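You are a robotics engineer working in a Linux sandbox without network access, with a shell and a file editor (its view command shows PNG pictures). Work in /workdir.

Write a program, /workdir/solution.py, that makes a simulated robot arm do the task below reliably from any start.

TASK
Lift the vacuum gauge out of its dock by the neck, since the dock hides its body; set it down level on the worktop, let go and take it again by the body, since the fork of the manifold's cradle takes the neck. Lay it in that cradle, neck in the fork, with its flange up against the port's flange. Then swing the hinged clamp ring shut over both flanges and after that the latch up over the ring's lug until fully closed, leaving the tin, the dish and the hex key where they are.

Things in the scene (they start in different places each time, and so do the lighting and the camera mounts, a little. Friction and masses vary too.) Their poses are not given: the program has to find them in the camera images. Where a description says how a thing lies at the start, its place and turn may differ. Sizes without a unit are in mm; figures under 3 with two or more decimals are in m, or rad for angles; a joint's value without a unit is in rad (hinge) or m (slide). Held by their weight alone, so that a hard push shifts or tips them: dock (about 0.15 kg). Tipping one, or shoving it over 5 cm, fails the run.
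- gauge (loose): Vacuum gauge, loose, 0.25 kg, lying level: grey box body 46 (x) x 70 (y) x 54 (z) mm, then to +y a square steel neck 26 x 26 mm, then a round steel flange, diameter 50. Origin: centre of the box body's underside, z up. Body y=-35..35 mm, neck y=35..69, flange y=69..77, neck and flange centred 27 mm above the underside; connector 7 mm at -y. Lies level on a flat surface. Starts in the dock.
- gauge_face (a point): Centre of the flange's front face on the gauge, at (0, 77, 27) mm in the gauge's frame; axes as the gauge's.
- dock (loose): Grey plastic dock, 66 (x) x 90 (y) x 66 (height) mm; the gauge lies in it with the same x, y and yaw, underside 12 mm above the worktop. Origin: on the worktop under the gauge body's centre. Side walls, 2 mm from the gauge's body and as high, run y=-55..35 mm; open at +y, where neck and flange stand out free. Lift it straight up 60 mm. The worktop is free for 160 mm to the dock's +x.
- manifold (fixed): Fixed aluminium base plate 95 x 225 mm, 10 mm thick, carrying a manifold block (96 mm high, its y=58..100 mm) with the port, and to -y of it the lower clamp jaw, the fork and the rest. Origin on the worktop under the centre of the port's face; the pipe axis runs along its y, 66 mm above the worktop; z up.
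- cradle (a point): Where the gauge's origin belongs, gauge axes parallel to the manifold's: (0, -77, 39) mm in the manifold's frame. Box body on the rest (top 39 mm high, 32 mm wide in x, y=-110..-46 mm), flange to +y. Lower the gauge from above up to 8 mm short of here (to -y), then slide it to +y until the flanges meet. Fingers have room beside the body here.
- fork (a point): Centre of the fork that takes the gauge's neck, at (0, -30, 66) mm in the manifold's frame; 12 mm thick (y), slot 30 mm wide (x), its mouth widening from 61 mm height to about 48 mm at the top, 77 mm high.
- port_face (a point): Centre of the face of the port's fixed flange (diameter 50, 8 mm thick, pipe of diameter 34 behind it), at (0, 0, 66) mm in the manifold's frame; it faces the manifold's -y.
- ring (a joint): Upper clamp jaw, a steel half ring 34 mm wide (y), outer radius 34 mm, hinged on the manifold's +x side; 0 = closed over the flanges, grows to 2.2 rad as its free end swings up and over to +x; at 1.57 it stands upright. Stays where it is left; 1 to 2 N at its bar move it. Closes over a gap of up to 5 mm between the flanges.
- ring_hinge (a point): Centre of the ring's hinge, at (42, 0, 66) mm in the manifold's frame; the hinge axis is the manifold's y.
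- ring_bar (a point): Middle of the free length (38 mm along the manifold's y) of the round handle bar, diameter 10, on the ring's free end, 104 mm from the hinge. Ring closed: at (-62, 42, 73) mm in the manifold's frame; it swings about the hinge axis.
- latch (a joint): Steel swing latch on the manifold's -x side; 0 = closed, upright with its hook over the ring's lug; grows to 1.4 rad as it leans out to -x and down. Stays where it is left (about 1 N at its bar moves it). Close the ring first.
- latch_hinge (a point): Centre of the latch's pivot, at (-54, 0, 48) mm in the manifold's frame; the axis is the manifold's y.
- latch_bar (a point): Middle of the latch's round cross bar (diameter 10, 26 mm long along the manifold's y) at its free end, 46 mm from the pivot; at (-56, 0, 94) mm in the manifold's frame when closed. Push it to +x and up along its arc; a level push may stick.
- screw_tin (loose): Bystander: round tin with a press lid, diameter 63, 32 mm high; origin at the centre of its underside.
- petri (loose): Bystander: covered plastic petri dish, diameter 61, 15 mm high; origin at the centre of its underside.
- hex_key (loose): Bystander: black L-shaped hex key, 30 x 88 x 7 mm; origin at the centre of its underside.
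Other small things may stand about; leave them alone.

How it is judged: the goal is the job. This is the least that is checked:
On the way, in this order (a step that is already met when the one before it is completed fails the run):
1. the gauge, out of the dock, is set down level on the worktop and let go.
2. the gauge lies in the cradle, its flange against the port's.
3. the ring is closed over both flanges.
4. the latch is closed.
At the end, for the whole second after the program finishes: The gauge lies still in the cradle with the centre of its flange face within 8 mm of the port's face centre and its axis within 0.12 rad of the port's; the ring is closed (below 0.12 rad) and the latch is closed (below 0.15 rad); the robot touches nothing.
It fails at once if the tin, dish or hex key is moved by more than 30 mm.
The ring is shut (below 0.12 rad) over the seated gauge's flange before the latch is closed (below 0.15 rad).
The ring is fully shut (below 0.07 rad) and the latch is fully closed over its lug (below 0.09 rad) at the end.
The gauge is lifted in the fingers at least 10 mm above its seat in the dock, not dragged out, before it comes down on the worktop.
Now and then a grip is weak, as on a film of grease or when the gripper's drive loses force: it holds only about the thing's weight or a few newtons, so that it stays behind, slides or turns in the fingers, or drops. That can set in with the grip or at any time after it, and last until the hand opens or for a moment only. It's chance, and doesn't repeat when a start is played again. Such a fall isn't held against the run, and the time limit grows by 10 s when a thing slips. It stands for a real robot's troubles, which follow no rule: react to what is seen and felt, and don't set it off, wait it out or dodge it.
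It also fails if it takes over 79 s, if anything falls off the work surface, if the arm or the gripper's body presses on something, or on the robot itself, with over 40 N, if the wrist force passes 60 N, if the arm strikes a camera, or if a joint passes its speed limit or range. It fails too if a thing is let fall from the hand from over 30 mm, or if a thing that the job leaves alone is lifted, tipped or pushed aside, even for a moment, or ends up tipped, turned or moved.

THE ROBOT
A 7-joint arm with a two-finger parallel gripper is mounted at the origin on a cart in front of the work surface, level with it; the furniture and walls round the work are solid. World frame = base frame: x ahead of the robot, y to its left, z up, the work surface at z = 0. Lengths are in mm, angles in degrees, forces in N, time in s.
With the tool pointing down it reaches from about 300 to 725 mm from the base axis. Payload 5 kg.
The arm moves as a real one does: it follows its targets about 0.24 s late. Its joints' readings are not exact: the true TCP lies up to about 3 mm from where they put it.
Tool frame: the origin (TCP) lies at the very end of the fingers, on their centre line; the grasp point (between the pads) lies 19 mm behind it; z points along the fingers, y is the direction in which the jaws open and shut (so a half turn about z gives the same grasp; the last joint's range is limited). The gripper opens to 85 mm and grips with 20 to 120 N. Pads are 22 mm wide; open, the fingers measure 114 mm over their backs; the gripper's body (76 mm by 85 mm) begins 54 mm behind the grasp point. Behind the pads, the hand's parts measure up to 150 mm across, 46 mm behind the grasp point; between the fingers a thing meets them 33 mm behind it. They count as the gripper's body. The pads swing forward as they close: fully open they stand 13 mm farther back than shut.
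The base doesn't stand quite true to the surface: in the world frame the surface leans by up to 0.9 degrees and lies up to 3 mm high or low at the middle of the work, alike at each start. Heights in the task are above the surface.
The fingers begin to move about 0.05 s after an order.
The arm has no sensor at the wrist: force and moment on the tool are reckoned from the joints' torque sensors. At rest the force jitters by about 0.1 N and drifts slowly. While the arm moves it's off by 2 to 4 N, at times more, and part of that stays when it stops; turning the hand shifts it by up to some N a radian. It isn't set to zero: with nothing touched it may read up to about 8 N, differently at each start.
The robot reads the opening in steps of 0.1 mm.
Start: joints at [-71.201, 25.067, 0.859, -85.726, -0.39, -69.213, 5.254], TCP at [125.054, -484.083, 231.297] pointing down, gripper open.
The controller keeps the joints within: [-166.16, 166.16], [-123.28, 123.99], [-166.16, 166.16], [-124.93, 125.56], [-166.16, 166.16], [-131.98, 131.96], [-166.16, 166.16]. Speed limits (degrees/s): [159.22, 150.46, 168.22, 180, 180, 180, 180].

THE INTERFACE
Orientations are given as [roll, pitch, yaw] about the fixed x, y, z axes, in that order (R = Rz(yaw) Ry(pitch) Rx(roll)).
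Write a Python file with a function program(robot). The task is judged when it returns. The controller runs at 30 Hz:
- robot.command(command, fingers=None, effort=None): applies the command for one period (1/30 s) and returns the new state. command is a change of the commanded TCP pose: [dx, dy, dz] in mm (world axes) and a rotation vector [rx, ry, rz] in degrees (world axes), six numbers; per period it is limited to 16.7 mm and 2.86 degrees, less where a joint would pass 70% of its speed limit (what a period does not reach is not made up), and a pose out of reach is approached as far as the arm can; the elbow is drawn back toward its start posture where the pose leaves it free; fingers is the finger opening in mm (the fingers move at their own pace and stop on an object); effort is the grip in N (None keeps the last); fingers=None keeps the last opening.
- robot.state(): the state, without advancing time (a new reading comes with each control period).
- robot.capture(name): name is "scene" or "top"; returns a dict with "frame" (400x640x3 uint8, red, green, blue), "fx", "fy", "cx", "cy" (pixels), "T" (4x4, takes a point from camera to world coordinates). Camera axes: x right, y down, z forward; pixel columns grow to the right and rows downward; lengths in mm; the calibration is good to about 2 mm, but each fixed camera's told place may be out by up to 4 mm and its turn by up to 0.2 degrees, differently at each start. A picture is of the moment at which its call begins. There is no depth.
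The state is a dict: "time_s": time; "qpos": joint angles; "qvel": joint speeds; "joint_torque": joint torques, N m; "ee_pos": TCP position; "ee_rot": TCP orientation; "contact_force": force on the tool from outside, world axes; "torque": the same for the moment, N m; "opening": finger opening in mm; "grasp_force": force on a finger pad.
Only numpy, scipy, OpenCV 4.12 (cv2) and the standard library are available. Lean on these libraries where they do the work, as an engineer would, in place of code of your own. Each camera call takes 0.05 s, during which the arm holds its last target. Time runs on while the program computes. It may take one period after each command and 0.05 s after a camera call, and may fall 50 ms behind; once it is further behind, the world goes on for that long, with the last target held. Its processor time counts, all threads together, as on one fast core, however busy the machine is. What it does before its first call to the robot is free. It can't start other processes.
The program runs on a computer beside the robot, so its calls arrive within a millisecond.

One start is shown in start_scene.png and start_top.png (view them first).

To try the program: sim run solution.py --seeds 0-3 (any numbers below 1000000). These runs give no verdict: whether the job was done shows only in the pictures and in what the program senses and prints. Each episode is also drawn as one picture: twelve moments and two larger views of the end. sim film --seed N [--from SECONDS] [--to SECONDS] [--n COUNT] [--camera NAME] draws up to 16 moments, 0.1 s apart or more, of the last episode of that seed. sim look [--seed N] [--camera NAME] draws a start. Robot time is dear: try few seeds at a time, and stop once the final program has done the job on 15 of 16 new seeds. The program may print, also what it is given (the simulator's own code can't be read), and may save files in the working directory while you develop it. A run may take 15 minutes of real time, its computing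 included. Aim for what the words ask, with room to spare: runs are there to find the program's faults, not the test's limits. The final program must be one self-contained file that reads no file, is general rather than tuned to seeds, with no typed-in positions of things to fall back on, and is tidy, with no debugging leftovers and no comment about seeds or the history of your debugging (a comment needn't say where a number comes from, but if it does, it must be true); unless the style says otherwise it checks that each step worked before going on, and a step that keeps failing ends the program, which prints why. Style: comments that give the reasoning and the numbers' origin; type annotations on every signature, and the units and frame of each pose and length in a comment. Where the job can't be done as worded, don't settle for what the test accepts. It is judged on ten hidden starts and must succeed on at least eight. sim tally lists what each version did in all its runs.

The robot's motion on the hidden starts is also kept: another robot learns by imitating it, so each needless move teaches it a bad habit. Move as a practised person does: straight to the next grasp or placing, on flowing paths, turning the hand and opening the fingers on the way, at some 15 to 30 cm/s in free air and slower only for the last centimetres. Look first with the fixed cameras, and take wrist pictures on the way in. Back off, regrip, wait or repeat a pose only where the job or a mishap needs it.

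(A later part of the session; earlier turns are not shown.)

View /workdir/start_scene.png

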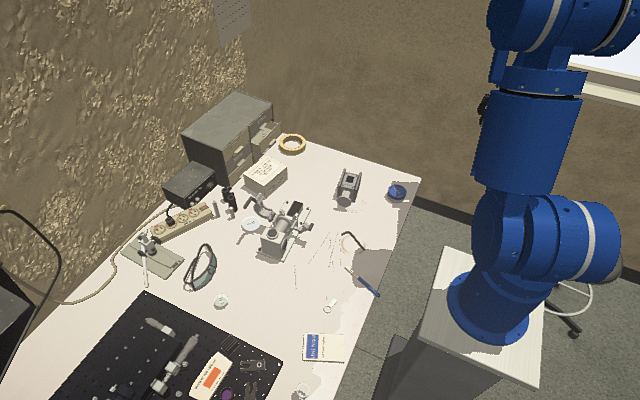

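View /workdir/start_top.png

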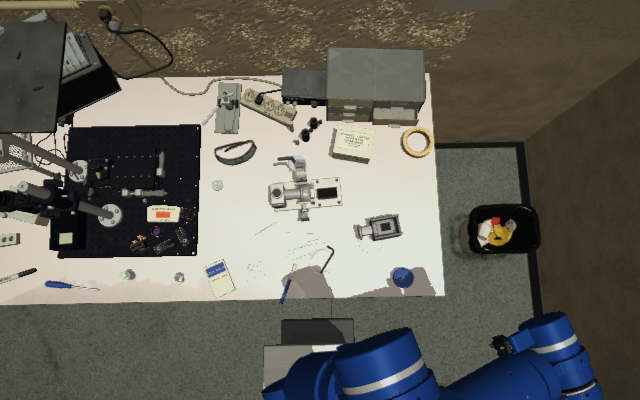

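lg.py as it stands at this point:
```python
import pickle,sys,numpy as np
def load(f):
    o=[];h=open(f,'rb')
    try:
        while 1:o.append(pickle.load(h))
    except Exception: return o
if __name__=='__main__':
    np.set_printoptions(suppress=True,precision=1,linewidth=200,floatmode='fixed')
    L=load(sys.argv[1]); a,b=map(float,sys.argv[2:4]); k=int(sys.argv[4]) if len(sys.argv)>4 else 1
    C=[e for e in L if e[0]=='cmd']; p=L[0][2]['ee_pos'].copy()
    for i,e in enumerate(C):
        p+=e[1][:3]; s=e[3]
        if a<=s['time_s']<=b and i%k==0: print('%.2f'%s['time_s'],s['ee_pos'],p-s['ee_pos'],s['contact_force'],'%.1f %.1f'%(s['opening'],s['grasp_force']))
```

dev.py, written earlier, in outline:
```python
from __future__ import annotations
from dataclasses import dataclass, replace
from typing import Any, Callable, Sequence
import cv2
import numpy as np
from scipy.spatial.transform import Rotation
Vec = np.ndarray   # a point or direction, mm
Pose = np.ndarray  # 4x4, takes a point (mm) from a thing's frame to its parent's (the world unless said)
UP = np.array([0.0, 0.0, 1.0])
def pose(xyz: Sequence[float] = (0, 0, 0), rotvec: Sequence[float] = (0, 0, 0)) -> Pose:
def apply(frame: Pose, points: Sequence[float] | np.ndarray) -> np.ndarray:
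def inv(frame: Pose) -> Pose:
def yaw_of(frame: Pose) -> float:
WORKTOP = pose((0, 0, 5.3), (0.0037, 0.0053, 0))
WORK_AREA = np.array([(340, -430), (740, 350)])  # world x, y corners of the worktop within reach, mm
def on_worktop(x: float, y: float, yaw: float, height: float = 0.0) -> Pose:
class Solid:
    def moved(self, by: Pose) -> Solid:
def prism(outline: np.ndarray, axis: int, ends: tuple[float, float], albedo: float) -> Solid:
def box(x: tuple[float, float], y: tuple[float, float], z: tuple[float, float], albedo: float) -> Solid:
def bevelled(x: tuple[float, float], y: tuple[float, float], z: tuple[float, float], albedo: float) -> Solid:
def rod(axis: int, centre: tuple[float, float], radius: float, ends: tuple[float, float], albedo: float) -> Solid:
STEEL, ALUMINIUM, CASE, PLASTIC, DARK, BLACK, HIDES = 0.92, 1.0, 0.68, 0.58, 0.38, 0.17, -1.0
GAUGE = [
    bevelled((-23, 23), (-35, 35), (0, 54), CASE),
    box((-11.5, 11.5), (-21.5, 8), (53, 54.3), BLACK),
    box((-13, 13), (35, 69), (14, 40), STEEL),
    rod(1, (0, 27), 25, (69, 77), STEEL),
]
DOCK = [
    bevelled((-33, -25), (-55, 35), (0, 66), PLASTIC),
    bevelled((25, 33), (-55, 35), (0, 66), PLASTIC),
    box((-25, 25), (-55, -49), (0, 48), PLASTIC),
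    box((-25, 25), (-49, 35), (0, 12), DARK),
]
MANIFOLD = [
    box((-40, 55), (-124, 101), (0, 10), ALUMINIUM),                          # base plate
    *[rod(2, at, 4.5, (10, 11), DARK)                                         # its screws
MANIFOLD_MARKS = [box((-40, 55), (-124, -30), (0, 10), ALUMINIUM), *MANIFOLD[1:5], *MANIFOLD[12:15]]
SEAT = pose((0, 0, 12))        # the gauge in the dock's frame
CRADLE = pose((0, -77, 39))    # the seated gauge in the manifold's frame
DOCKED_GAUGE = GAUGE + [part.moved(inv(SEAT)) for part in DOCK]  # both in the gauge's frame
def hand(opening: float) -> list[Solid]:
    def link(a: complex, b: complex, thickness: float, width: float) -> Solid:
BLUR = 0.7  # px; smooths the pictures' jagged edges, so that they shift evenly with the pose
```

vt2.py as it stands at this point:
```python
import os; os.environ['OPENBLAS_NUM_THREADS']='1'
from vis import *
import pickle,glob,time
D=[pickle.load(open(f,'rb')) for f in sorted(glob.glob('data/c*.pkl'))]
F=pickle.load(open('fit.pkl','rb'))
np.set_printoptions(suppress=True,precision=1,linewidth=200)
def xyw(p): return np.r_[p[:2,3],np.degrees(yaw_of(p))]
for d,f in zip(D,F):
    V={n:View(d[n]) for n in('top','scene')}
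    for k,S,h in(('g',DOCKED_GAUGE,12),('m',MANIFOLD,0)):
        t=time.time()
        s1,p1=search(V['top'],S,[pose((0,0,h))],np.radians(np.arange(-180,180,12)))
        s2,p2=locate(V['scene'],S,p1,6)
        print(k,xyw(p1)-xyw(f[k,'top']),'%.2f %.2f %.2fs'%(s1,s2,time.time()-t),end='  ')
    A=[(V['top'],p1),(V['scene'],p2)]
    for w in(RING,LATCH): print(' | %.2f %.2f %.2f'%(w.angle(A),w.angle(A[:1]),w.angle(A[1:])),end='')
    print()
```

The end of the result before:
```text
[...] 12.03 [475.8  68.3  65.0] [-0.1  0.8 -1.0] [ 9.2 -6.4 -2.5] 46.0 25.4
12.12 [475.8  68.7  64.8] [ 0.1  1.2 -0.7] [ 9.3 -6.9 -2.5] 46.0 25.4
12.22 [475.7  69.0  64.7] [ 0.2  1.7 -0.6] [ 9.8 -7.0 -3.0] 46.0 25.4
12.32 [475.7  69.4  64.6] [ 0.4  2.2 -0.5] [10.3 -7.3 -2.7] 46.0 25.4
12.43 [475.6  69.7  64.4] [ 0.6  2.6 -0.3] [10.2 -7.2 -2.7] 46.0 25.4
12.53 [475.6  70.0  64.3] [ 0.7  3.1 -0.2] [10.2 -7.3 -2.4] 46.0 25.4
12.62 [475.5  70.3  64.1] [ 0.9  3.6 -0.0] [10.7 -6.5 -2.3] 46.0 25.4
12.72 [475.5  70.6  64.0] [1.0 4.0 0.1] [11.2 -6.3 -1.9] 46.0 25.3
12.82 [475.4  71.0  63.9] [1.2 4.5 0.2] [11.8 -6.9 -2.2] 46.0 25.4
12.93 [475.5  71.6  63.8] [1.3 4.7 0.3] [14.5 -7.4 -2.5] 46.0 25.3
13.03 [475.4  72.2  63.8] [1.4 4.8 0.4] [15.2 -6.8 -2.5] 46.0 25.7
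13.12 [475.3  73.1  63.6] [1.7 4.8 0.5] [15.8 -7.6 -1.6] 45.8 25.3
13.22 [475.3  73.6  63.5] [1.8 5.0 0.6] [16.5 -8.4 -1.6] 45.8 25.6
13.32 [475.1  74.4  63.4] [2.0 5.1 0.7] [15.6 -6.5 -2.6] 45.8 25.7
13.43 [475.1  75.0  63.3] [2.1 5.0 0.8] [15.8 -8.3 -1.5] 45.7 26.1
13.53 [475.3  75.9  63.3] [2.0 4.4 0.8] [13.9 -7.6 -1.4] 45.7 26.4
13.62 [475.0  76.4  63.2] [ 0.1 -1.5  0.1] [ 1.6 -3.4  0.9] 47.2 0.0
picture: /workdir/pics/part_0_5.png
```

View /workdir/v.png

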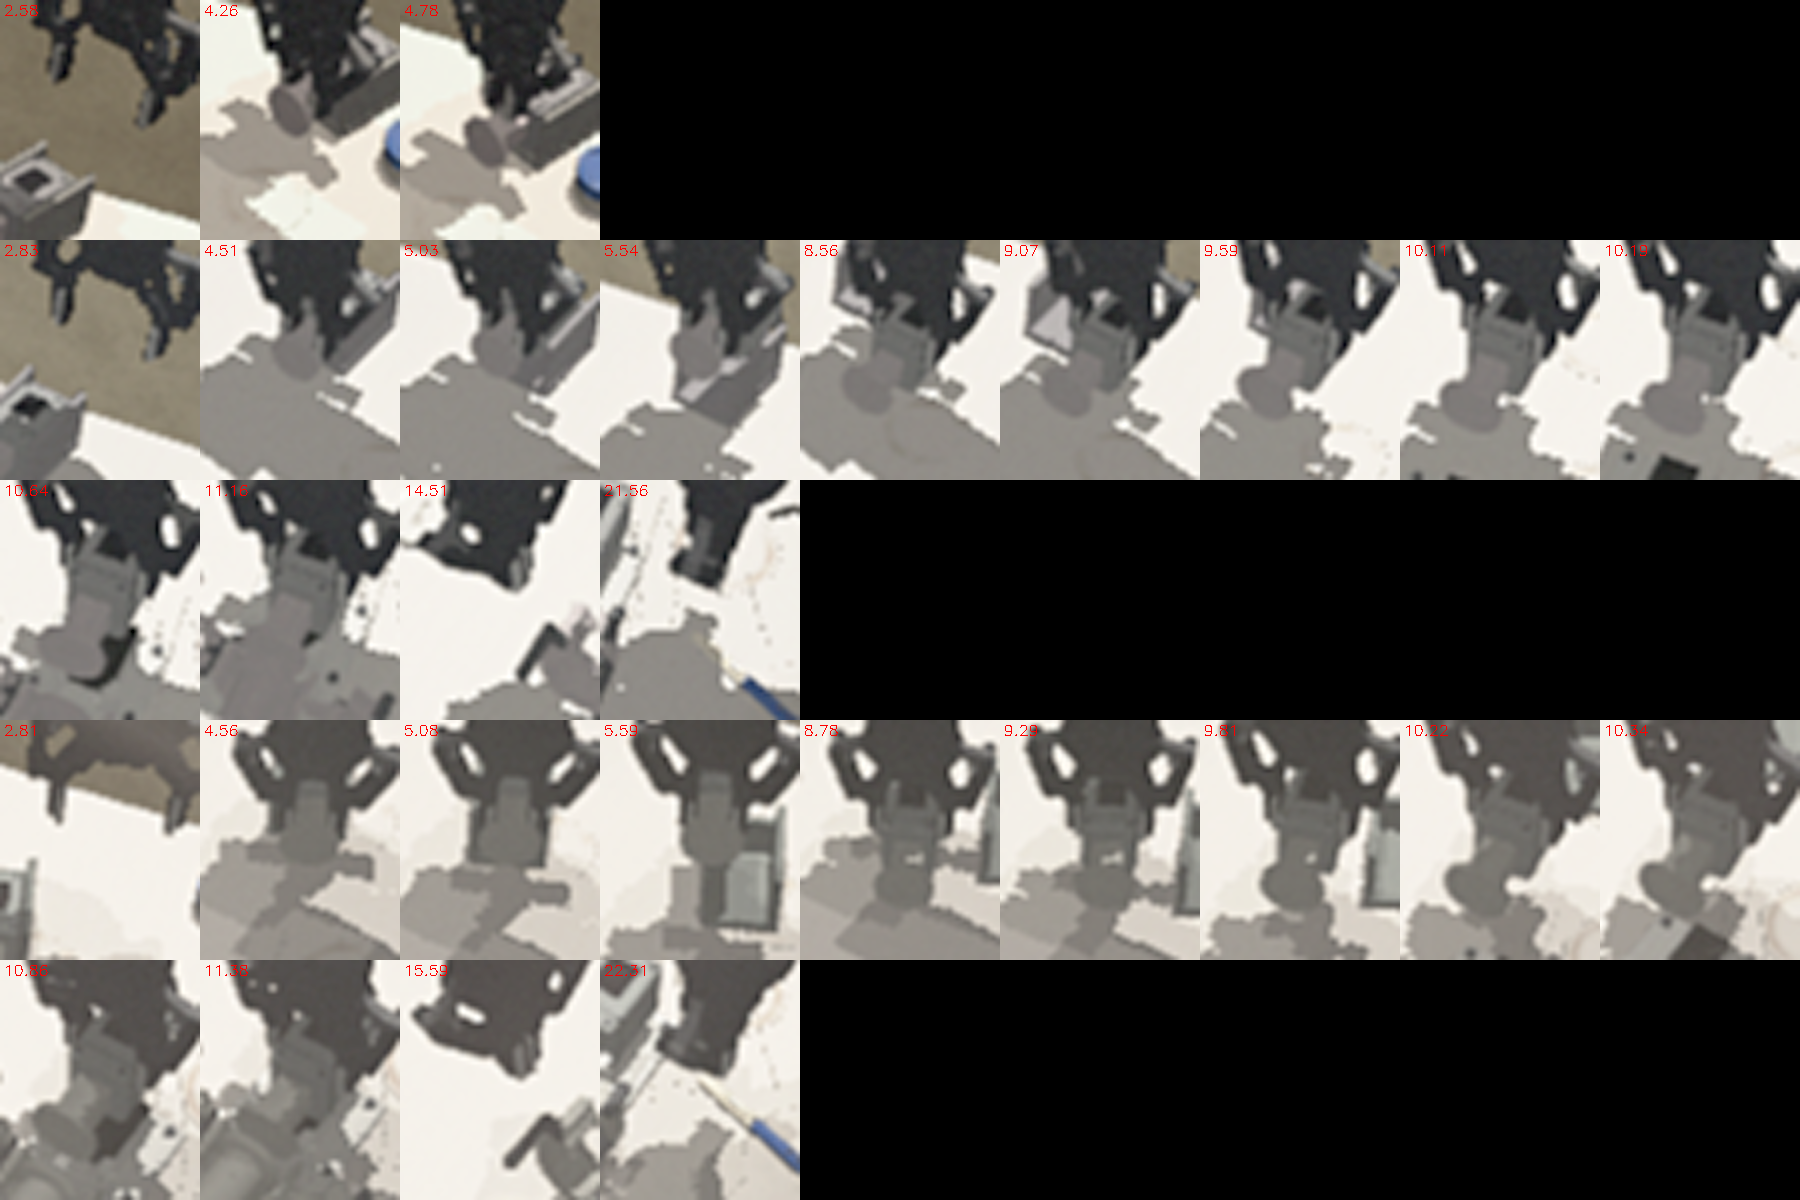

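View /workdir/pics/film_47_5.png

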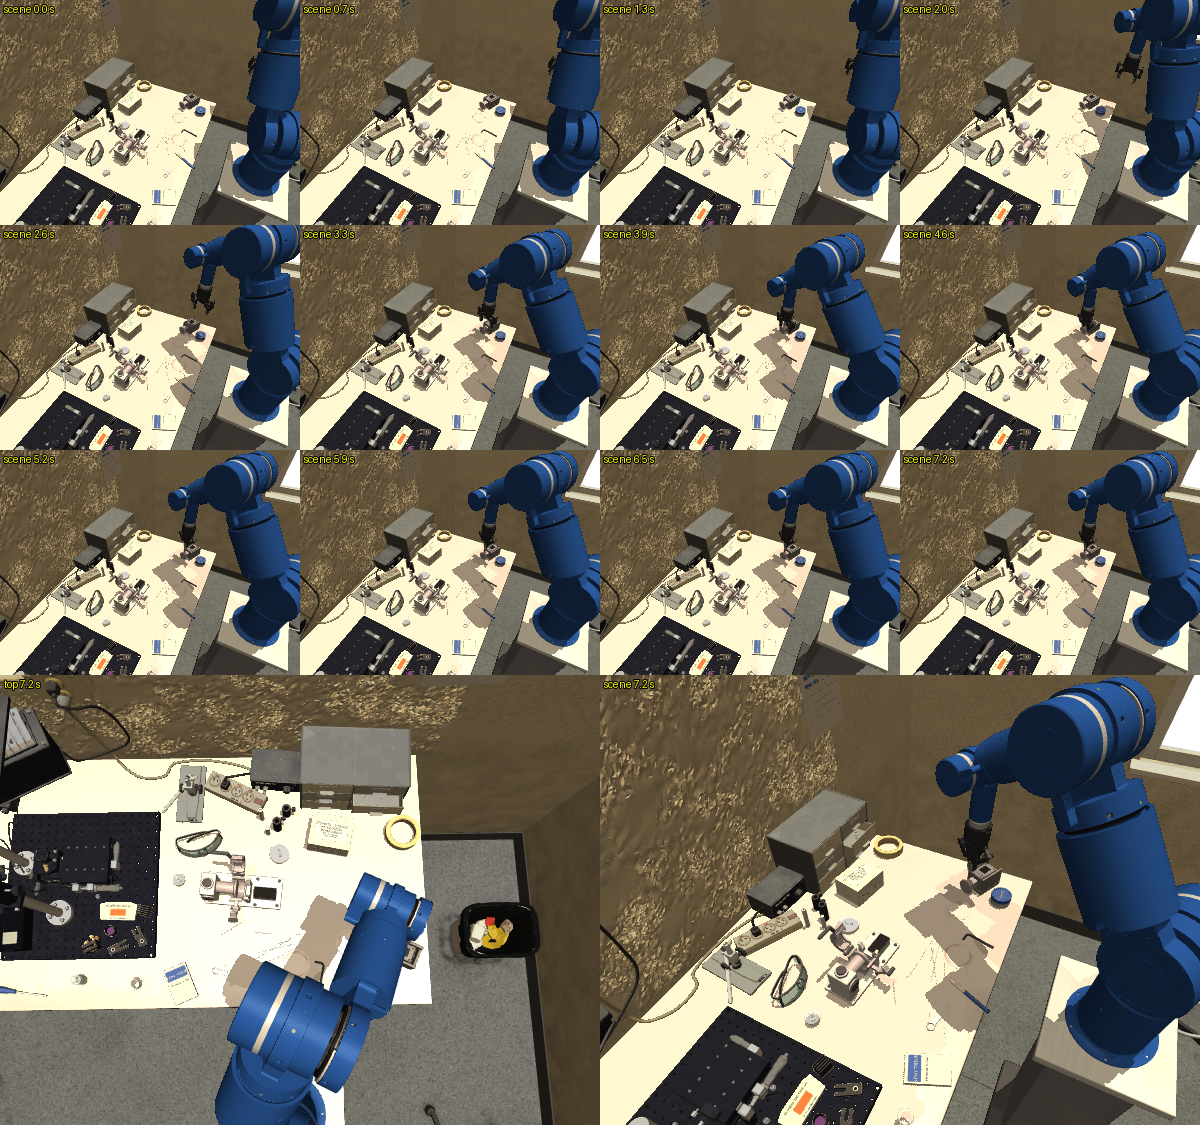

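```bash
cd /workdir; cat > an.py <<'E'
import sys,glob; from lg import load; from dev import *
np.set_printoptions(suppress=True,precision=1,linewidth=200,floatmode='fixed')
HID=[replace(p.moved(inv(CRADLE)),albedo=HIDES) for p in (MANIFOLD[6],MANIFOLD[10],MANIFOLD[11],*MANIFOLD[15:17])]
RG=[box((-36,36),(60,94),(20,62),HIDES)]
ims=[]
for f in sorted(glob.glob('log/r149*')+glob.glob('log/r150*')):
    L=load(f); N=[e for e in L if e[0]=='note']; m=N[0][3]['m']; caps=[e for e in L if e[0]=='cap']
    seat=[e for e in N if e[2]=='seat']
    if not seat: continue
    print(f,seat[0][3]['d'][:3,3],end=' ')
    for c,S in((caps[-2],GAUGE+HID),(caps[-1],GAUGE+HID+RG)):
        v=View(c[3]); s,p=locate(v,S,m@CRADLE,2); d=inv(m@CRADLE)@p; print('| %.2f'%s,d[:2,3],'%.1f'%np.degrees(yaw_of(d)),end=' ')
        u=v.pixels(apply(v.from_world,apply(m,(0,-35,70)))); ims.append(cv2.resize(cv2.getRectSubPix(c[3]['frame'],(60,60),u)[...,::-1],None,fx=4,fy=4,interpolation=cv2.INTER_CUBIC))
    g=[e[1] for e in N if e[2]=='grip']; t=[e[1] for e in N if e[2]=='touch']
    for a,b in zip(g,t):
        F=[e[3]['grasp_force'] for e in L if e[0]=='cmd' and a<e[3]['time_s']<b]; print(np.array([F[0],min(F),max(F)]),end='')
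    print()
ims+=[0*ims[0]]*(-len(ims)%8)
cv2.imwrite('v.png',np.vstack([np.hstack(ims[i:i+8]) for i in range(0,len(ims),8)]))
E
python3 an.py; python3 lg.py log/r14912_86.pkl 7.1 9.3 2
```

View /workdir/v.png

```text
log/r14912_443.pkl [-0.4  1.9  1.1] | 0.66 [-1.0  1.5] -0.2 | 0.68 [-0.8  1.5] 0.6 [29.0 27.3 29.0][29.2 26.4 29.2]
log/r14912_541.pkl [0.3 3.0 0.0] | 0.76 [-0.6  1.2] 0.3 | 0.65 [-1.0  0.6] 0.2 [26.5 25.7 26.7][26.2 25.4 26.5]
log/r14912_86.pkl [-1.4 -2.6  2.0] | 0.78 [-2.0 -4.3] 1.5 | 0.84 [-1.9 -4.0] 1.3 [29.0 27.5 29.0][26.8 25.9 32.0]
log/r14930_983.pkl [-0.5  2.9  0.2] | 0.87 [-1.3  0.9] 0.0 | 0.77 [-1.0  0.9] 0.4 [27.2 25.2 27.4][26.6 25.6 26.6]
log/r14946_413.pkl [-1.5  5.2  0.1] | 0.82 [-1.7  1.4] 0.9 | 0.84 [-2.2  1.3] 1.9 [24.4 24.1 24.7][26.0 25.3 26.4]
log/r14950_400.pkl [-0.9  2.1  0.4] | 0.79 [-1.0  1.7] -0.1 | 0.71 [-1.2  0.7] 1.2 [29.1 28.3 29.1][27.0 27.0 27.6]
log/r14951_173.pkl [-0.6  0.7  0.9] | 0.82 [-1.2  1.0] 0.0 | 0.86 [-1.4  1.0] 1.0 [28.1 26.6 28.1][27.3 26.7 27.3]
log/r14967_902.pkl [-0.3  3.6  0.6] | 0.86 [-0.6  0.6] 2.4 | 0.79 [-1.1  0.6] 1.7 [26.8 26.5 26.9][26.0 26.0 26.1]
log/r14985_117.pkl [-0.4  3.3  0.5] | 0.75 [-0.4  2.0] 2.6 | 0.75 [0.0 0.5] 2.3 [27.2 24.6 27.2][24.5 24.5 26.0]
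log/r15000_898.pkl [-0.2  1.7  0.5] | 0.85 [-0.9  0.9] 0.3 | 0.80 [-0.9  0.7] 1.8 [28.7 26.9 28.7][27.0 26.9 27.5]
log/r15000_989.pkl [-0.2  0.9  0.6] | 0.83 [-1.6  0.8] 0.2 | 0.46 [-2.1  0.6] 0.1 [27.7 25.2 27.7][26.2 25.9 26.2]
7.12 [ 525.8 -208.1   20.8] [-0.3  0.1 -2.2] [ 0.0 -0.1 -0.5] 25.5 27.5
7.19 [ 525.7 -208.2   20.3] [-0.3  0.2 -2.0] [ 0.2  0.2 -0.3] 25.5 27.5
7.26 [ 525.7 -208.2   19.8] [-0.2  0.2 -1.9] [0.2 1.0 4.7] 25.5 28.2
7.33 [ 525.7 -208.2   19.7] [-0.0  0.0  1.1] [ 0.6  3.3 17.2] 25.5 29.7
7.39 [ 525.7 -208.2   19.7] [0.0 0.1 1.2] [ 0.6 -0.1  2.8] 31.4 0.0
7.46 [ 525.6 -208.3   19.7] [0.1 0.1 1.2] [-0.1 -0.1  2.0] 41.3 0.0
7.53 [ 525.5 -208.4   19.7] [0.2 0.2 1.2] [ 0.0 -0.3  1.7] 51.2 0.0
7.59 [ 525.5 -208.4   19.7] [0.2 0.2 1.2] [ 0.1 -0.5  1.8] 61.0 0.0
7.66 [ 525.5 -208.5   19.7] [-0.1 -1.5  1.2] [ 0.3 -0.2  1.8] 63.9 0.0
7.72 [ 525.5 -208.6   19.7] [-1.0 -6.6  1.4] [ 0.2 -0.3  1.8] 64.1 0.0
7.79 [ 525.5 -208.6   19.7] [ -2.6 -15.3   1.8] [0.2 0.1 1.5] 64.1 0.0
7.86 [ 524.9 -209.4   19.8] [ -3.8 -24.3   2.0] [0.5 0.7 1.2] 64.1 0.0
7.92 [ 523.8 -213.5   20.8] [ -4.5 -29.9   1.4] [0.8 0.4 1.2] 64.1 0.0
7.99 [ 523.3 -221.9   22.6] [ -5.3 -28.5  -0.1] [-0.1  1.4  0.5] 64.1 0.0
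8.06 [ 522.0 -232.5   24.0] [ -4.5 -21.3  -1.4] [ 0.8 -0.7  1.6] 64.1 0.0
8.12 [ 519.6 -242.6   24.4] [ -2.2 -11.7  -1.8] [-0.2 -1.3  0.8] 64.1 0.0
8.19 [ 517.2 -249.9   24.0] [ 0.1 -4.5 -1.4] [ 0.5 -2.9 -1.0] 64.1 0.0
8.26 [ 516.2 -253.2   23.3] [ 1.2 -1.1 -0.7] [ 0.4 -1.5 -0.9] 64.1 0.0
8.32 [ 516.3 -253.9   22.8] [ 1.1 -0.4 -0.2] [ 0.8 -1.3 -1.2] 62.6 0.0
8.39 [ 516.9 -253.6   22.7] [ 0.5 -0.7 -0.1] [ 1.2 -1.5 -0.9] 53.3 0.0
8.46 [ 517.5 -253.5   23.1] [-0.1 -0.8 -0.4] [ 2.8 -1.9 -1.3] 45.7 26.8
8.53 [ 517.7 -253.6   23.2] [-0.4 -0.7 -0.5] [ 0.9 -1.1 -3.7] 45.7 26.8
8.64 [ 517.5 -253.5   23.2] [-0.2 -0.8  2.0] [ 1.1 -0.7 -3.0] 45.7 26.6
8.71 [ 517.2 -253.8   23.2] [ 0.2 -0.6 11.5] [ 1.0 -0.5 -3.2] 45.7 26.6
8.78 [ 516.1 -253.9   23.5] [ 1.3 -0.4 24.1] [ 1.0 -0.0 -3.6] 45.7 26.4
8.84 [ 514.1 -253.8   25.0] [ 3.3 -0.6 37.7] [ 0.7  0.0 -4.2] 45.7 25.9
8.91 [ 512.8 -253.7   30.9] [ 4.6 -0.3 49.7] [-0.6  0.3 -4.9] 45.6 28.2
8.97 [ 513.3 -254.0   42.0] [ 3.9  2.8 54.0] [ 2.3  0.5 -4.1] 45.6 28.2
9.04 [ 514.6 -254.4   56.5] [ 2.2  8.6 51.2] [ 1.0  0.2 -4.0] 45.6 28.2
9.16 [ 515.7 -254.9   82.4] [ 0.6 18.7 35.7] [-0.4 -1.6 -2.1] 45.6 28.3
9.22 [ 515.4 -253.2   94.2] [-0.2 33.5 31.5] [-0.3 -1.5 -1.4] 45.6 28.3
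9.29 [ 516.1 -248.3  104.3] [-2.0 47.4 23.8] [-1.0 -1.3 -2.4] 45.6 28.3
```

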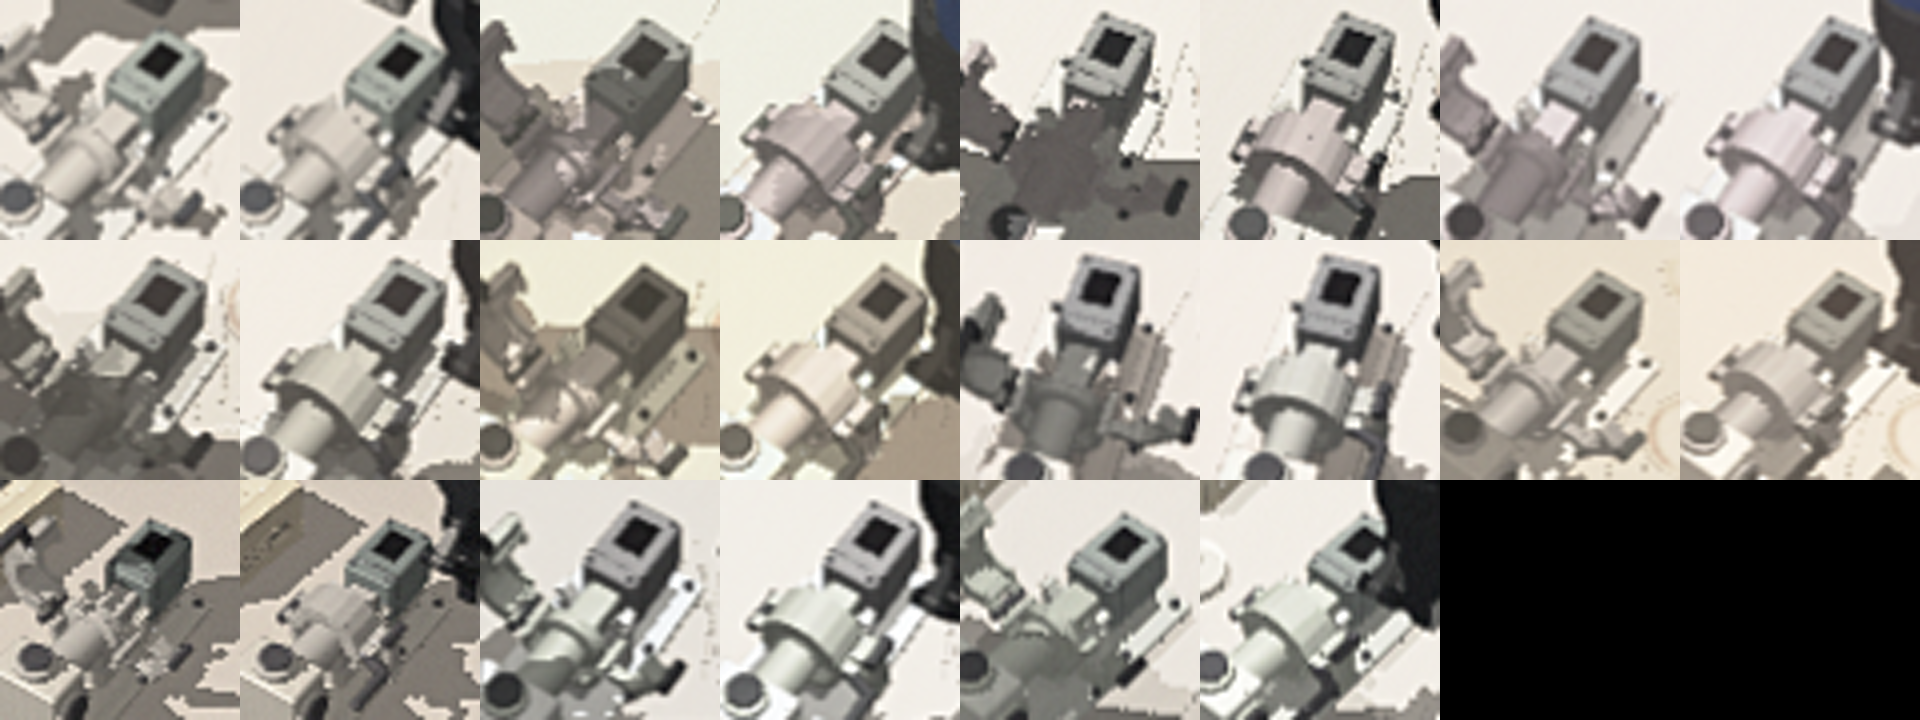

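```bash
cd /workdir; cat > an2.py <<'E'
import os; os.environ['OPENBLAS_NUM_THREADS']='1'
import sys,glob,time; from lg import load; from dev import *
np.set_printoptions(suppress=True,precision=1,linewidth=200,floatmode='fixed')
for f in sorted(glob.glob('log/r149*')+glob.glob('log/r150*')):
    L=load(f); print(f); out={52:[],5:[]}
    for e in L:
        if e[0]=='cap': cap=e
        if e[0]=='note' and e[2]=='watch':
            v=View(cap[3]); g=e[3]['grasp']; T=e[3]['tool']; H=hand(cap[2]['opening'])
            S=H+[replace(p.moved(inv(g)),albedo=HIDES) for p in GAUGE]
            T=refine(v,S,T,level_freedoms(T)[:2],3)
            S=[p.moved(inv(g)) for p in GAUGE]+[replace(p,albedo=HIDES) for p in H]
            P=pose((0,0,-19)); S=[s.moved(inv(P)) for s in S]
            t=time.time(); w=refine(v,S,T@P,np.array([[0,0,1,0,0,0],[0,0,0,0,.02,0]]),4); d=inv(T@P)@w; t=time.time()-t
            out[int(g[1,3])].append('%5.1f,%5.1f,%.2f'%(d[2,3],np.degrees(np.arcsin(d[0,2])),match(v,draw(v,S,w),0)[0]))
    print('  N',' | '.join(out[52])); print('  B',' | '.join(out[5]))
    m=[e for e in L if e[0]=='note'][0][3]['m']; ts=[e[1] for e in L if e[0]=='note' and e[2]=='seat']
    if ts:
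        F=np.array([e[3]['contact_force']@m[:3,:3] for e in L if e[0]=='cmd' and ts[0]-2.3<e[3]['time_s']<ts[0]]); print('  Fx',(F-F[:8].mean(0))[-45::4,0],'Fy',(F-F[:8].mean(0))[-45::4,1])
E
python3 an2.py
```

```text
log/r14912_109.pkl
  N  -0.9,  0.8,0.20 |   6.1,  2.2,-0.28
  B 
log/r14912_443.pkl
  N   2.4,  3.1,0.45 |   0.6, -1.5,0.25 |   1.8, -2.7,0.06
  B  -3.7,  7.7,0.68 |   0.5,  0.4,0.55 |  -1.3,  2.3,0.55 |  -0.0, -0.2,0.26 |   0.0,  1.4,0.40
  Fx [1.9 1.0 0.3 0.5 0.3 1.0 1.0 1.4 1.2 1.7 2.7 0.5] Fy [-0.4  0.2 -0.4 -0.7 -0.6 -0.4 -0.7 -0.9 -0.3 -0.7 -0.7 -6.4]
log/r14912_541.pkl
  N  -1.0,  3.2,0.34 |  -1.2, -2.5,0.18 |  -1.4,  6.7,0.50
  B  -4.1,  5.3,0.72 |  -3.8,  6.2,0.65 |  -4.3,  8.5,0.62 |  -5.2,  8.1,0.69 |  -6.8,  9.0,0.60 |  -5.0, -1.8,0.30 |   1.2, -6.0,0.43
  Fx [ 3.1  4.7  6.7 10.4 14.8 17.7 16.0 15.1 13.5 12.2 10.9  8.2] Fy [-0.3  0.5  0.5 -0.1  0.0 -0.9 -2.9 -2.9 -1.9 -1.5 -1.2 -7.0]
log/r14912_86.pkl
  N   0.9,  0.4,0.38 |  -0.7, -4.6,0.10 |  -1.3,  1.8,0.39
  B  -2.5,  0.6,0.66 |  -0.2,  2.1,0.58 |  -2.6,  2.9,0.62 |  -3.8,  4.5,0.58 |  -0.7,  0.4,0.22 |   2.0, -6.6,0.45
  Fx [1.2 1.8 1.7 1.4 0.4 0.4 0.2 0.6 1.4 2.2 2.9 5.9] Fy [ 0.6 -0.1 -0.1  0.2  0.4  0.7  0.7 -2.0 -2.6 -3.5 -4.8 -7.3]
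log/r14930_983.pkl
  N  -2.6,  1.9,0.68 |  -4.1,  3.7,0.55 |  -3.1,  3.9,0.51
  B  -3.5,  1.4,0.79 |  -4.6,  2.0,0.78 |  -6.0,  6.8,0.79 |  -6.3,  8.4,0.73 |  -2.9, -2.2,0.39 |   5.0, -8.2,0.40
  Fx [ 3.6  4.1  4.2  5.7  9.3 12.5 14.0 19.0 14.8 13.9 12.5 11.2] Fy [-0.4 -0.7 -0.7 -1.3 -1.3 -2.7 -2.2 -4.2 -3.7 -3.9 -3.3 -8.9]
log/r14946_413.pkl
  N  -3.4,  0.9,0.51 |   3.3,  1.4,0.30 |  -3.1,  1.3,0.32
  B  -3.7, -1.7,0.57 |  -4.2,  0.4,0.52 |  -9.8,  8.2,0.54 |  -7.9,  8.7,0.49 |  -5.3, -1.4,0.29 |   1.5, -1.2,0.28
  Fx [ 5.5  6.5  7.0  6.9  6.9  7.8  9.6 12.5 12.5 12.1 13.5 10.6] Fy [-1.8 -2.3 -2.4 -2.5 -1.9 -1.3 -1.7 -2.0 -1.9 -1.7 -1.1 -2.2]
log/r14950_400.pkl
  N  -3.0,  0.3,0.44 |   0.1, -0.0,0.17 |   0.8, -3.7,0.02
  B  -3.7,  1.5,0.68 |  -2.8,  1.2,0.69 |  -4.7,  1.1,0.69 |  -6.5,  4.4,0.67 |  -7.3,  4.8,0.41 |   3.4, -7.3,0.42
  Fx [ 0.2 -0.2 -0.4 -0.2 -0.9  0.1  4.6 11.0  8.5  7.7  6.3  6.7] Fy [ -0.1  -0.2  -0.6  -1.1  -1.5  -1.0  -2.3  -3.5  -3.2  -2.8  -2.0 -10.8]
log/r14951_173.pkl
  N   1.0,  0.0,0.75 |   1.6, -0.9,0.53 |   0.2,  1.4,0.63
  B  -0.7,  0.9,0.85 |  -0.6,  0.5,0.82 |  -3.2,  2.2,0.82 |  -5.0,  3.0,0.80 |  -4.1,  3.6,0.68 |  -0.6, -1.5,0.61 |  -3.1,  1.6,0.47
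  Fx [-0.1 -0.2 -0.5 -1.5 -1.1 -0.7 -0.4  1.1  4.3  7.0  8.4 10.2] Fy [-1.4 -2.1 -2.0 -3.1 -2.9 -2.4 -2.4 -2.9 -4.0 -4.3 -5.0 -9.2]
log/r14967_902.pkl
  N  -4.9,  0.7,0.59 |   3.2,  1.6,0.34 |  -2.8, -0.0,0.41
  B  -2.6, -2.0,0.65 |  -3.7, -0.3,0.69 |  -6.5,  2.7,0.63 |  -8.4,  8.0,0.41 |  -1.2, -6.1,0.31
  Fx [-0.1 -0.9 -0.7 -0.7 -0.3 -0.3  0.0 -0.6 -0.2 -0.4  0.1  0.2] Fy [-1.6 -1.3 -1.2 -1.0 -1.3 -1.3 -1.2 -1.3 -1.0 -1.1 -2.2 -7.6]
log/r14985_117.pkl
  N   7.3, -4.0,0.40 |  -2.4, -2.1,0.18 |   1.4, -0.5,0.29
  B  -5.7,  6.7,0.60 |  -7.1,  7.9,0.62 |  -4.3,  4.1,0.37 |  -4.7,  6.6,0.43 |  -5.0,  6.8,0.23 |  -3.1,  6.3,0.33
  Fx [0.5 0.5 0.6 0.8 0.7 0.7 1.1 0.9 1.0 1.6 1.3 0.6] Fy [ 0.0  0.8  0.6  0.5  0.6  0.3  0.2  0.7  0.1  0.1  0.9 -5.5]
log/r15000_898.pkl
  N  -1.1,  3.1,0.56 |  -0.3, -0.5,0.40 |   0.2,  4.8,0.52
  B  -4.2,  3.7,0.74 |  -3.2,  3.4,0.78 |  -4.3,  5.3,0.79 |  -6.3,  6.0,0.74 |  -1.8, -1.4,0.40 |  -0.5, -2.9,0.57
  Fx [-0.9 -0.2 -0.4 -0.1  1.2  6.0 10.4 14.9 11.7 10.9  9.2  7.5] Fy [-1.8 -1.8 -0.7 -0.2 -0.5 -1.1 -2.0 -3.4 -3.1 -2.7 -1.8 -8.3]
log/r15000_989.pkl
  N   1.1,  3.7,0.46 |   1.3, -1.2,0.26 |  -0.8,  3.9,0.48
  B  -2.2,  2.8,0.63 |  -4.1,  5.1,0.65 |  -4.6,  6.0,0.69 |  -3.0,  2.1,0.40 |  -1.0,  0.6,0.44
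  Fx [ 1.7  2.2  2.1  1.9  1.1  2.7  6.2  8.9 12.1 15.7 16.6 12.9] Fy [-0.0  1.1  0.4  0.4  0.3 -0.5 -1.9 -2.7 -3.4 -4.6 -4.5 -9.6]
```

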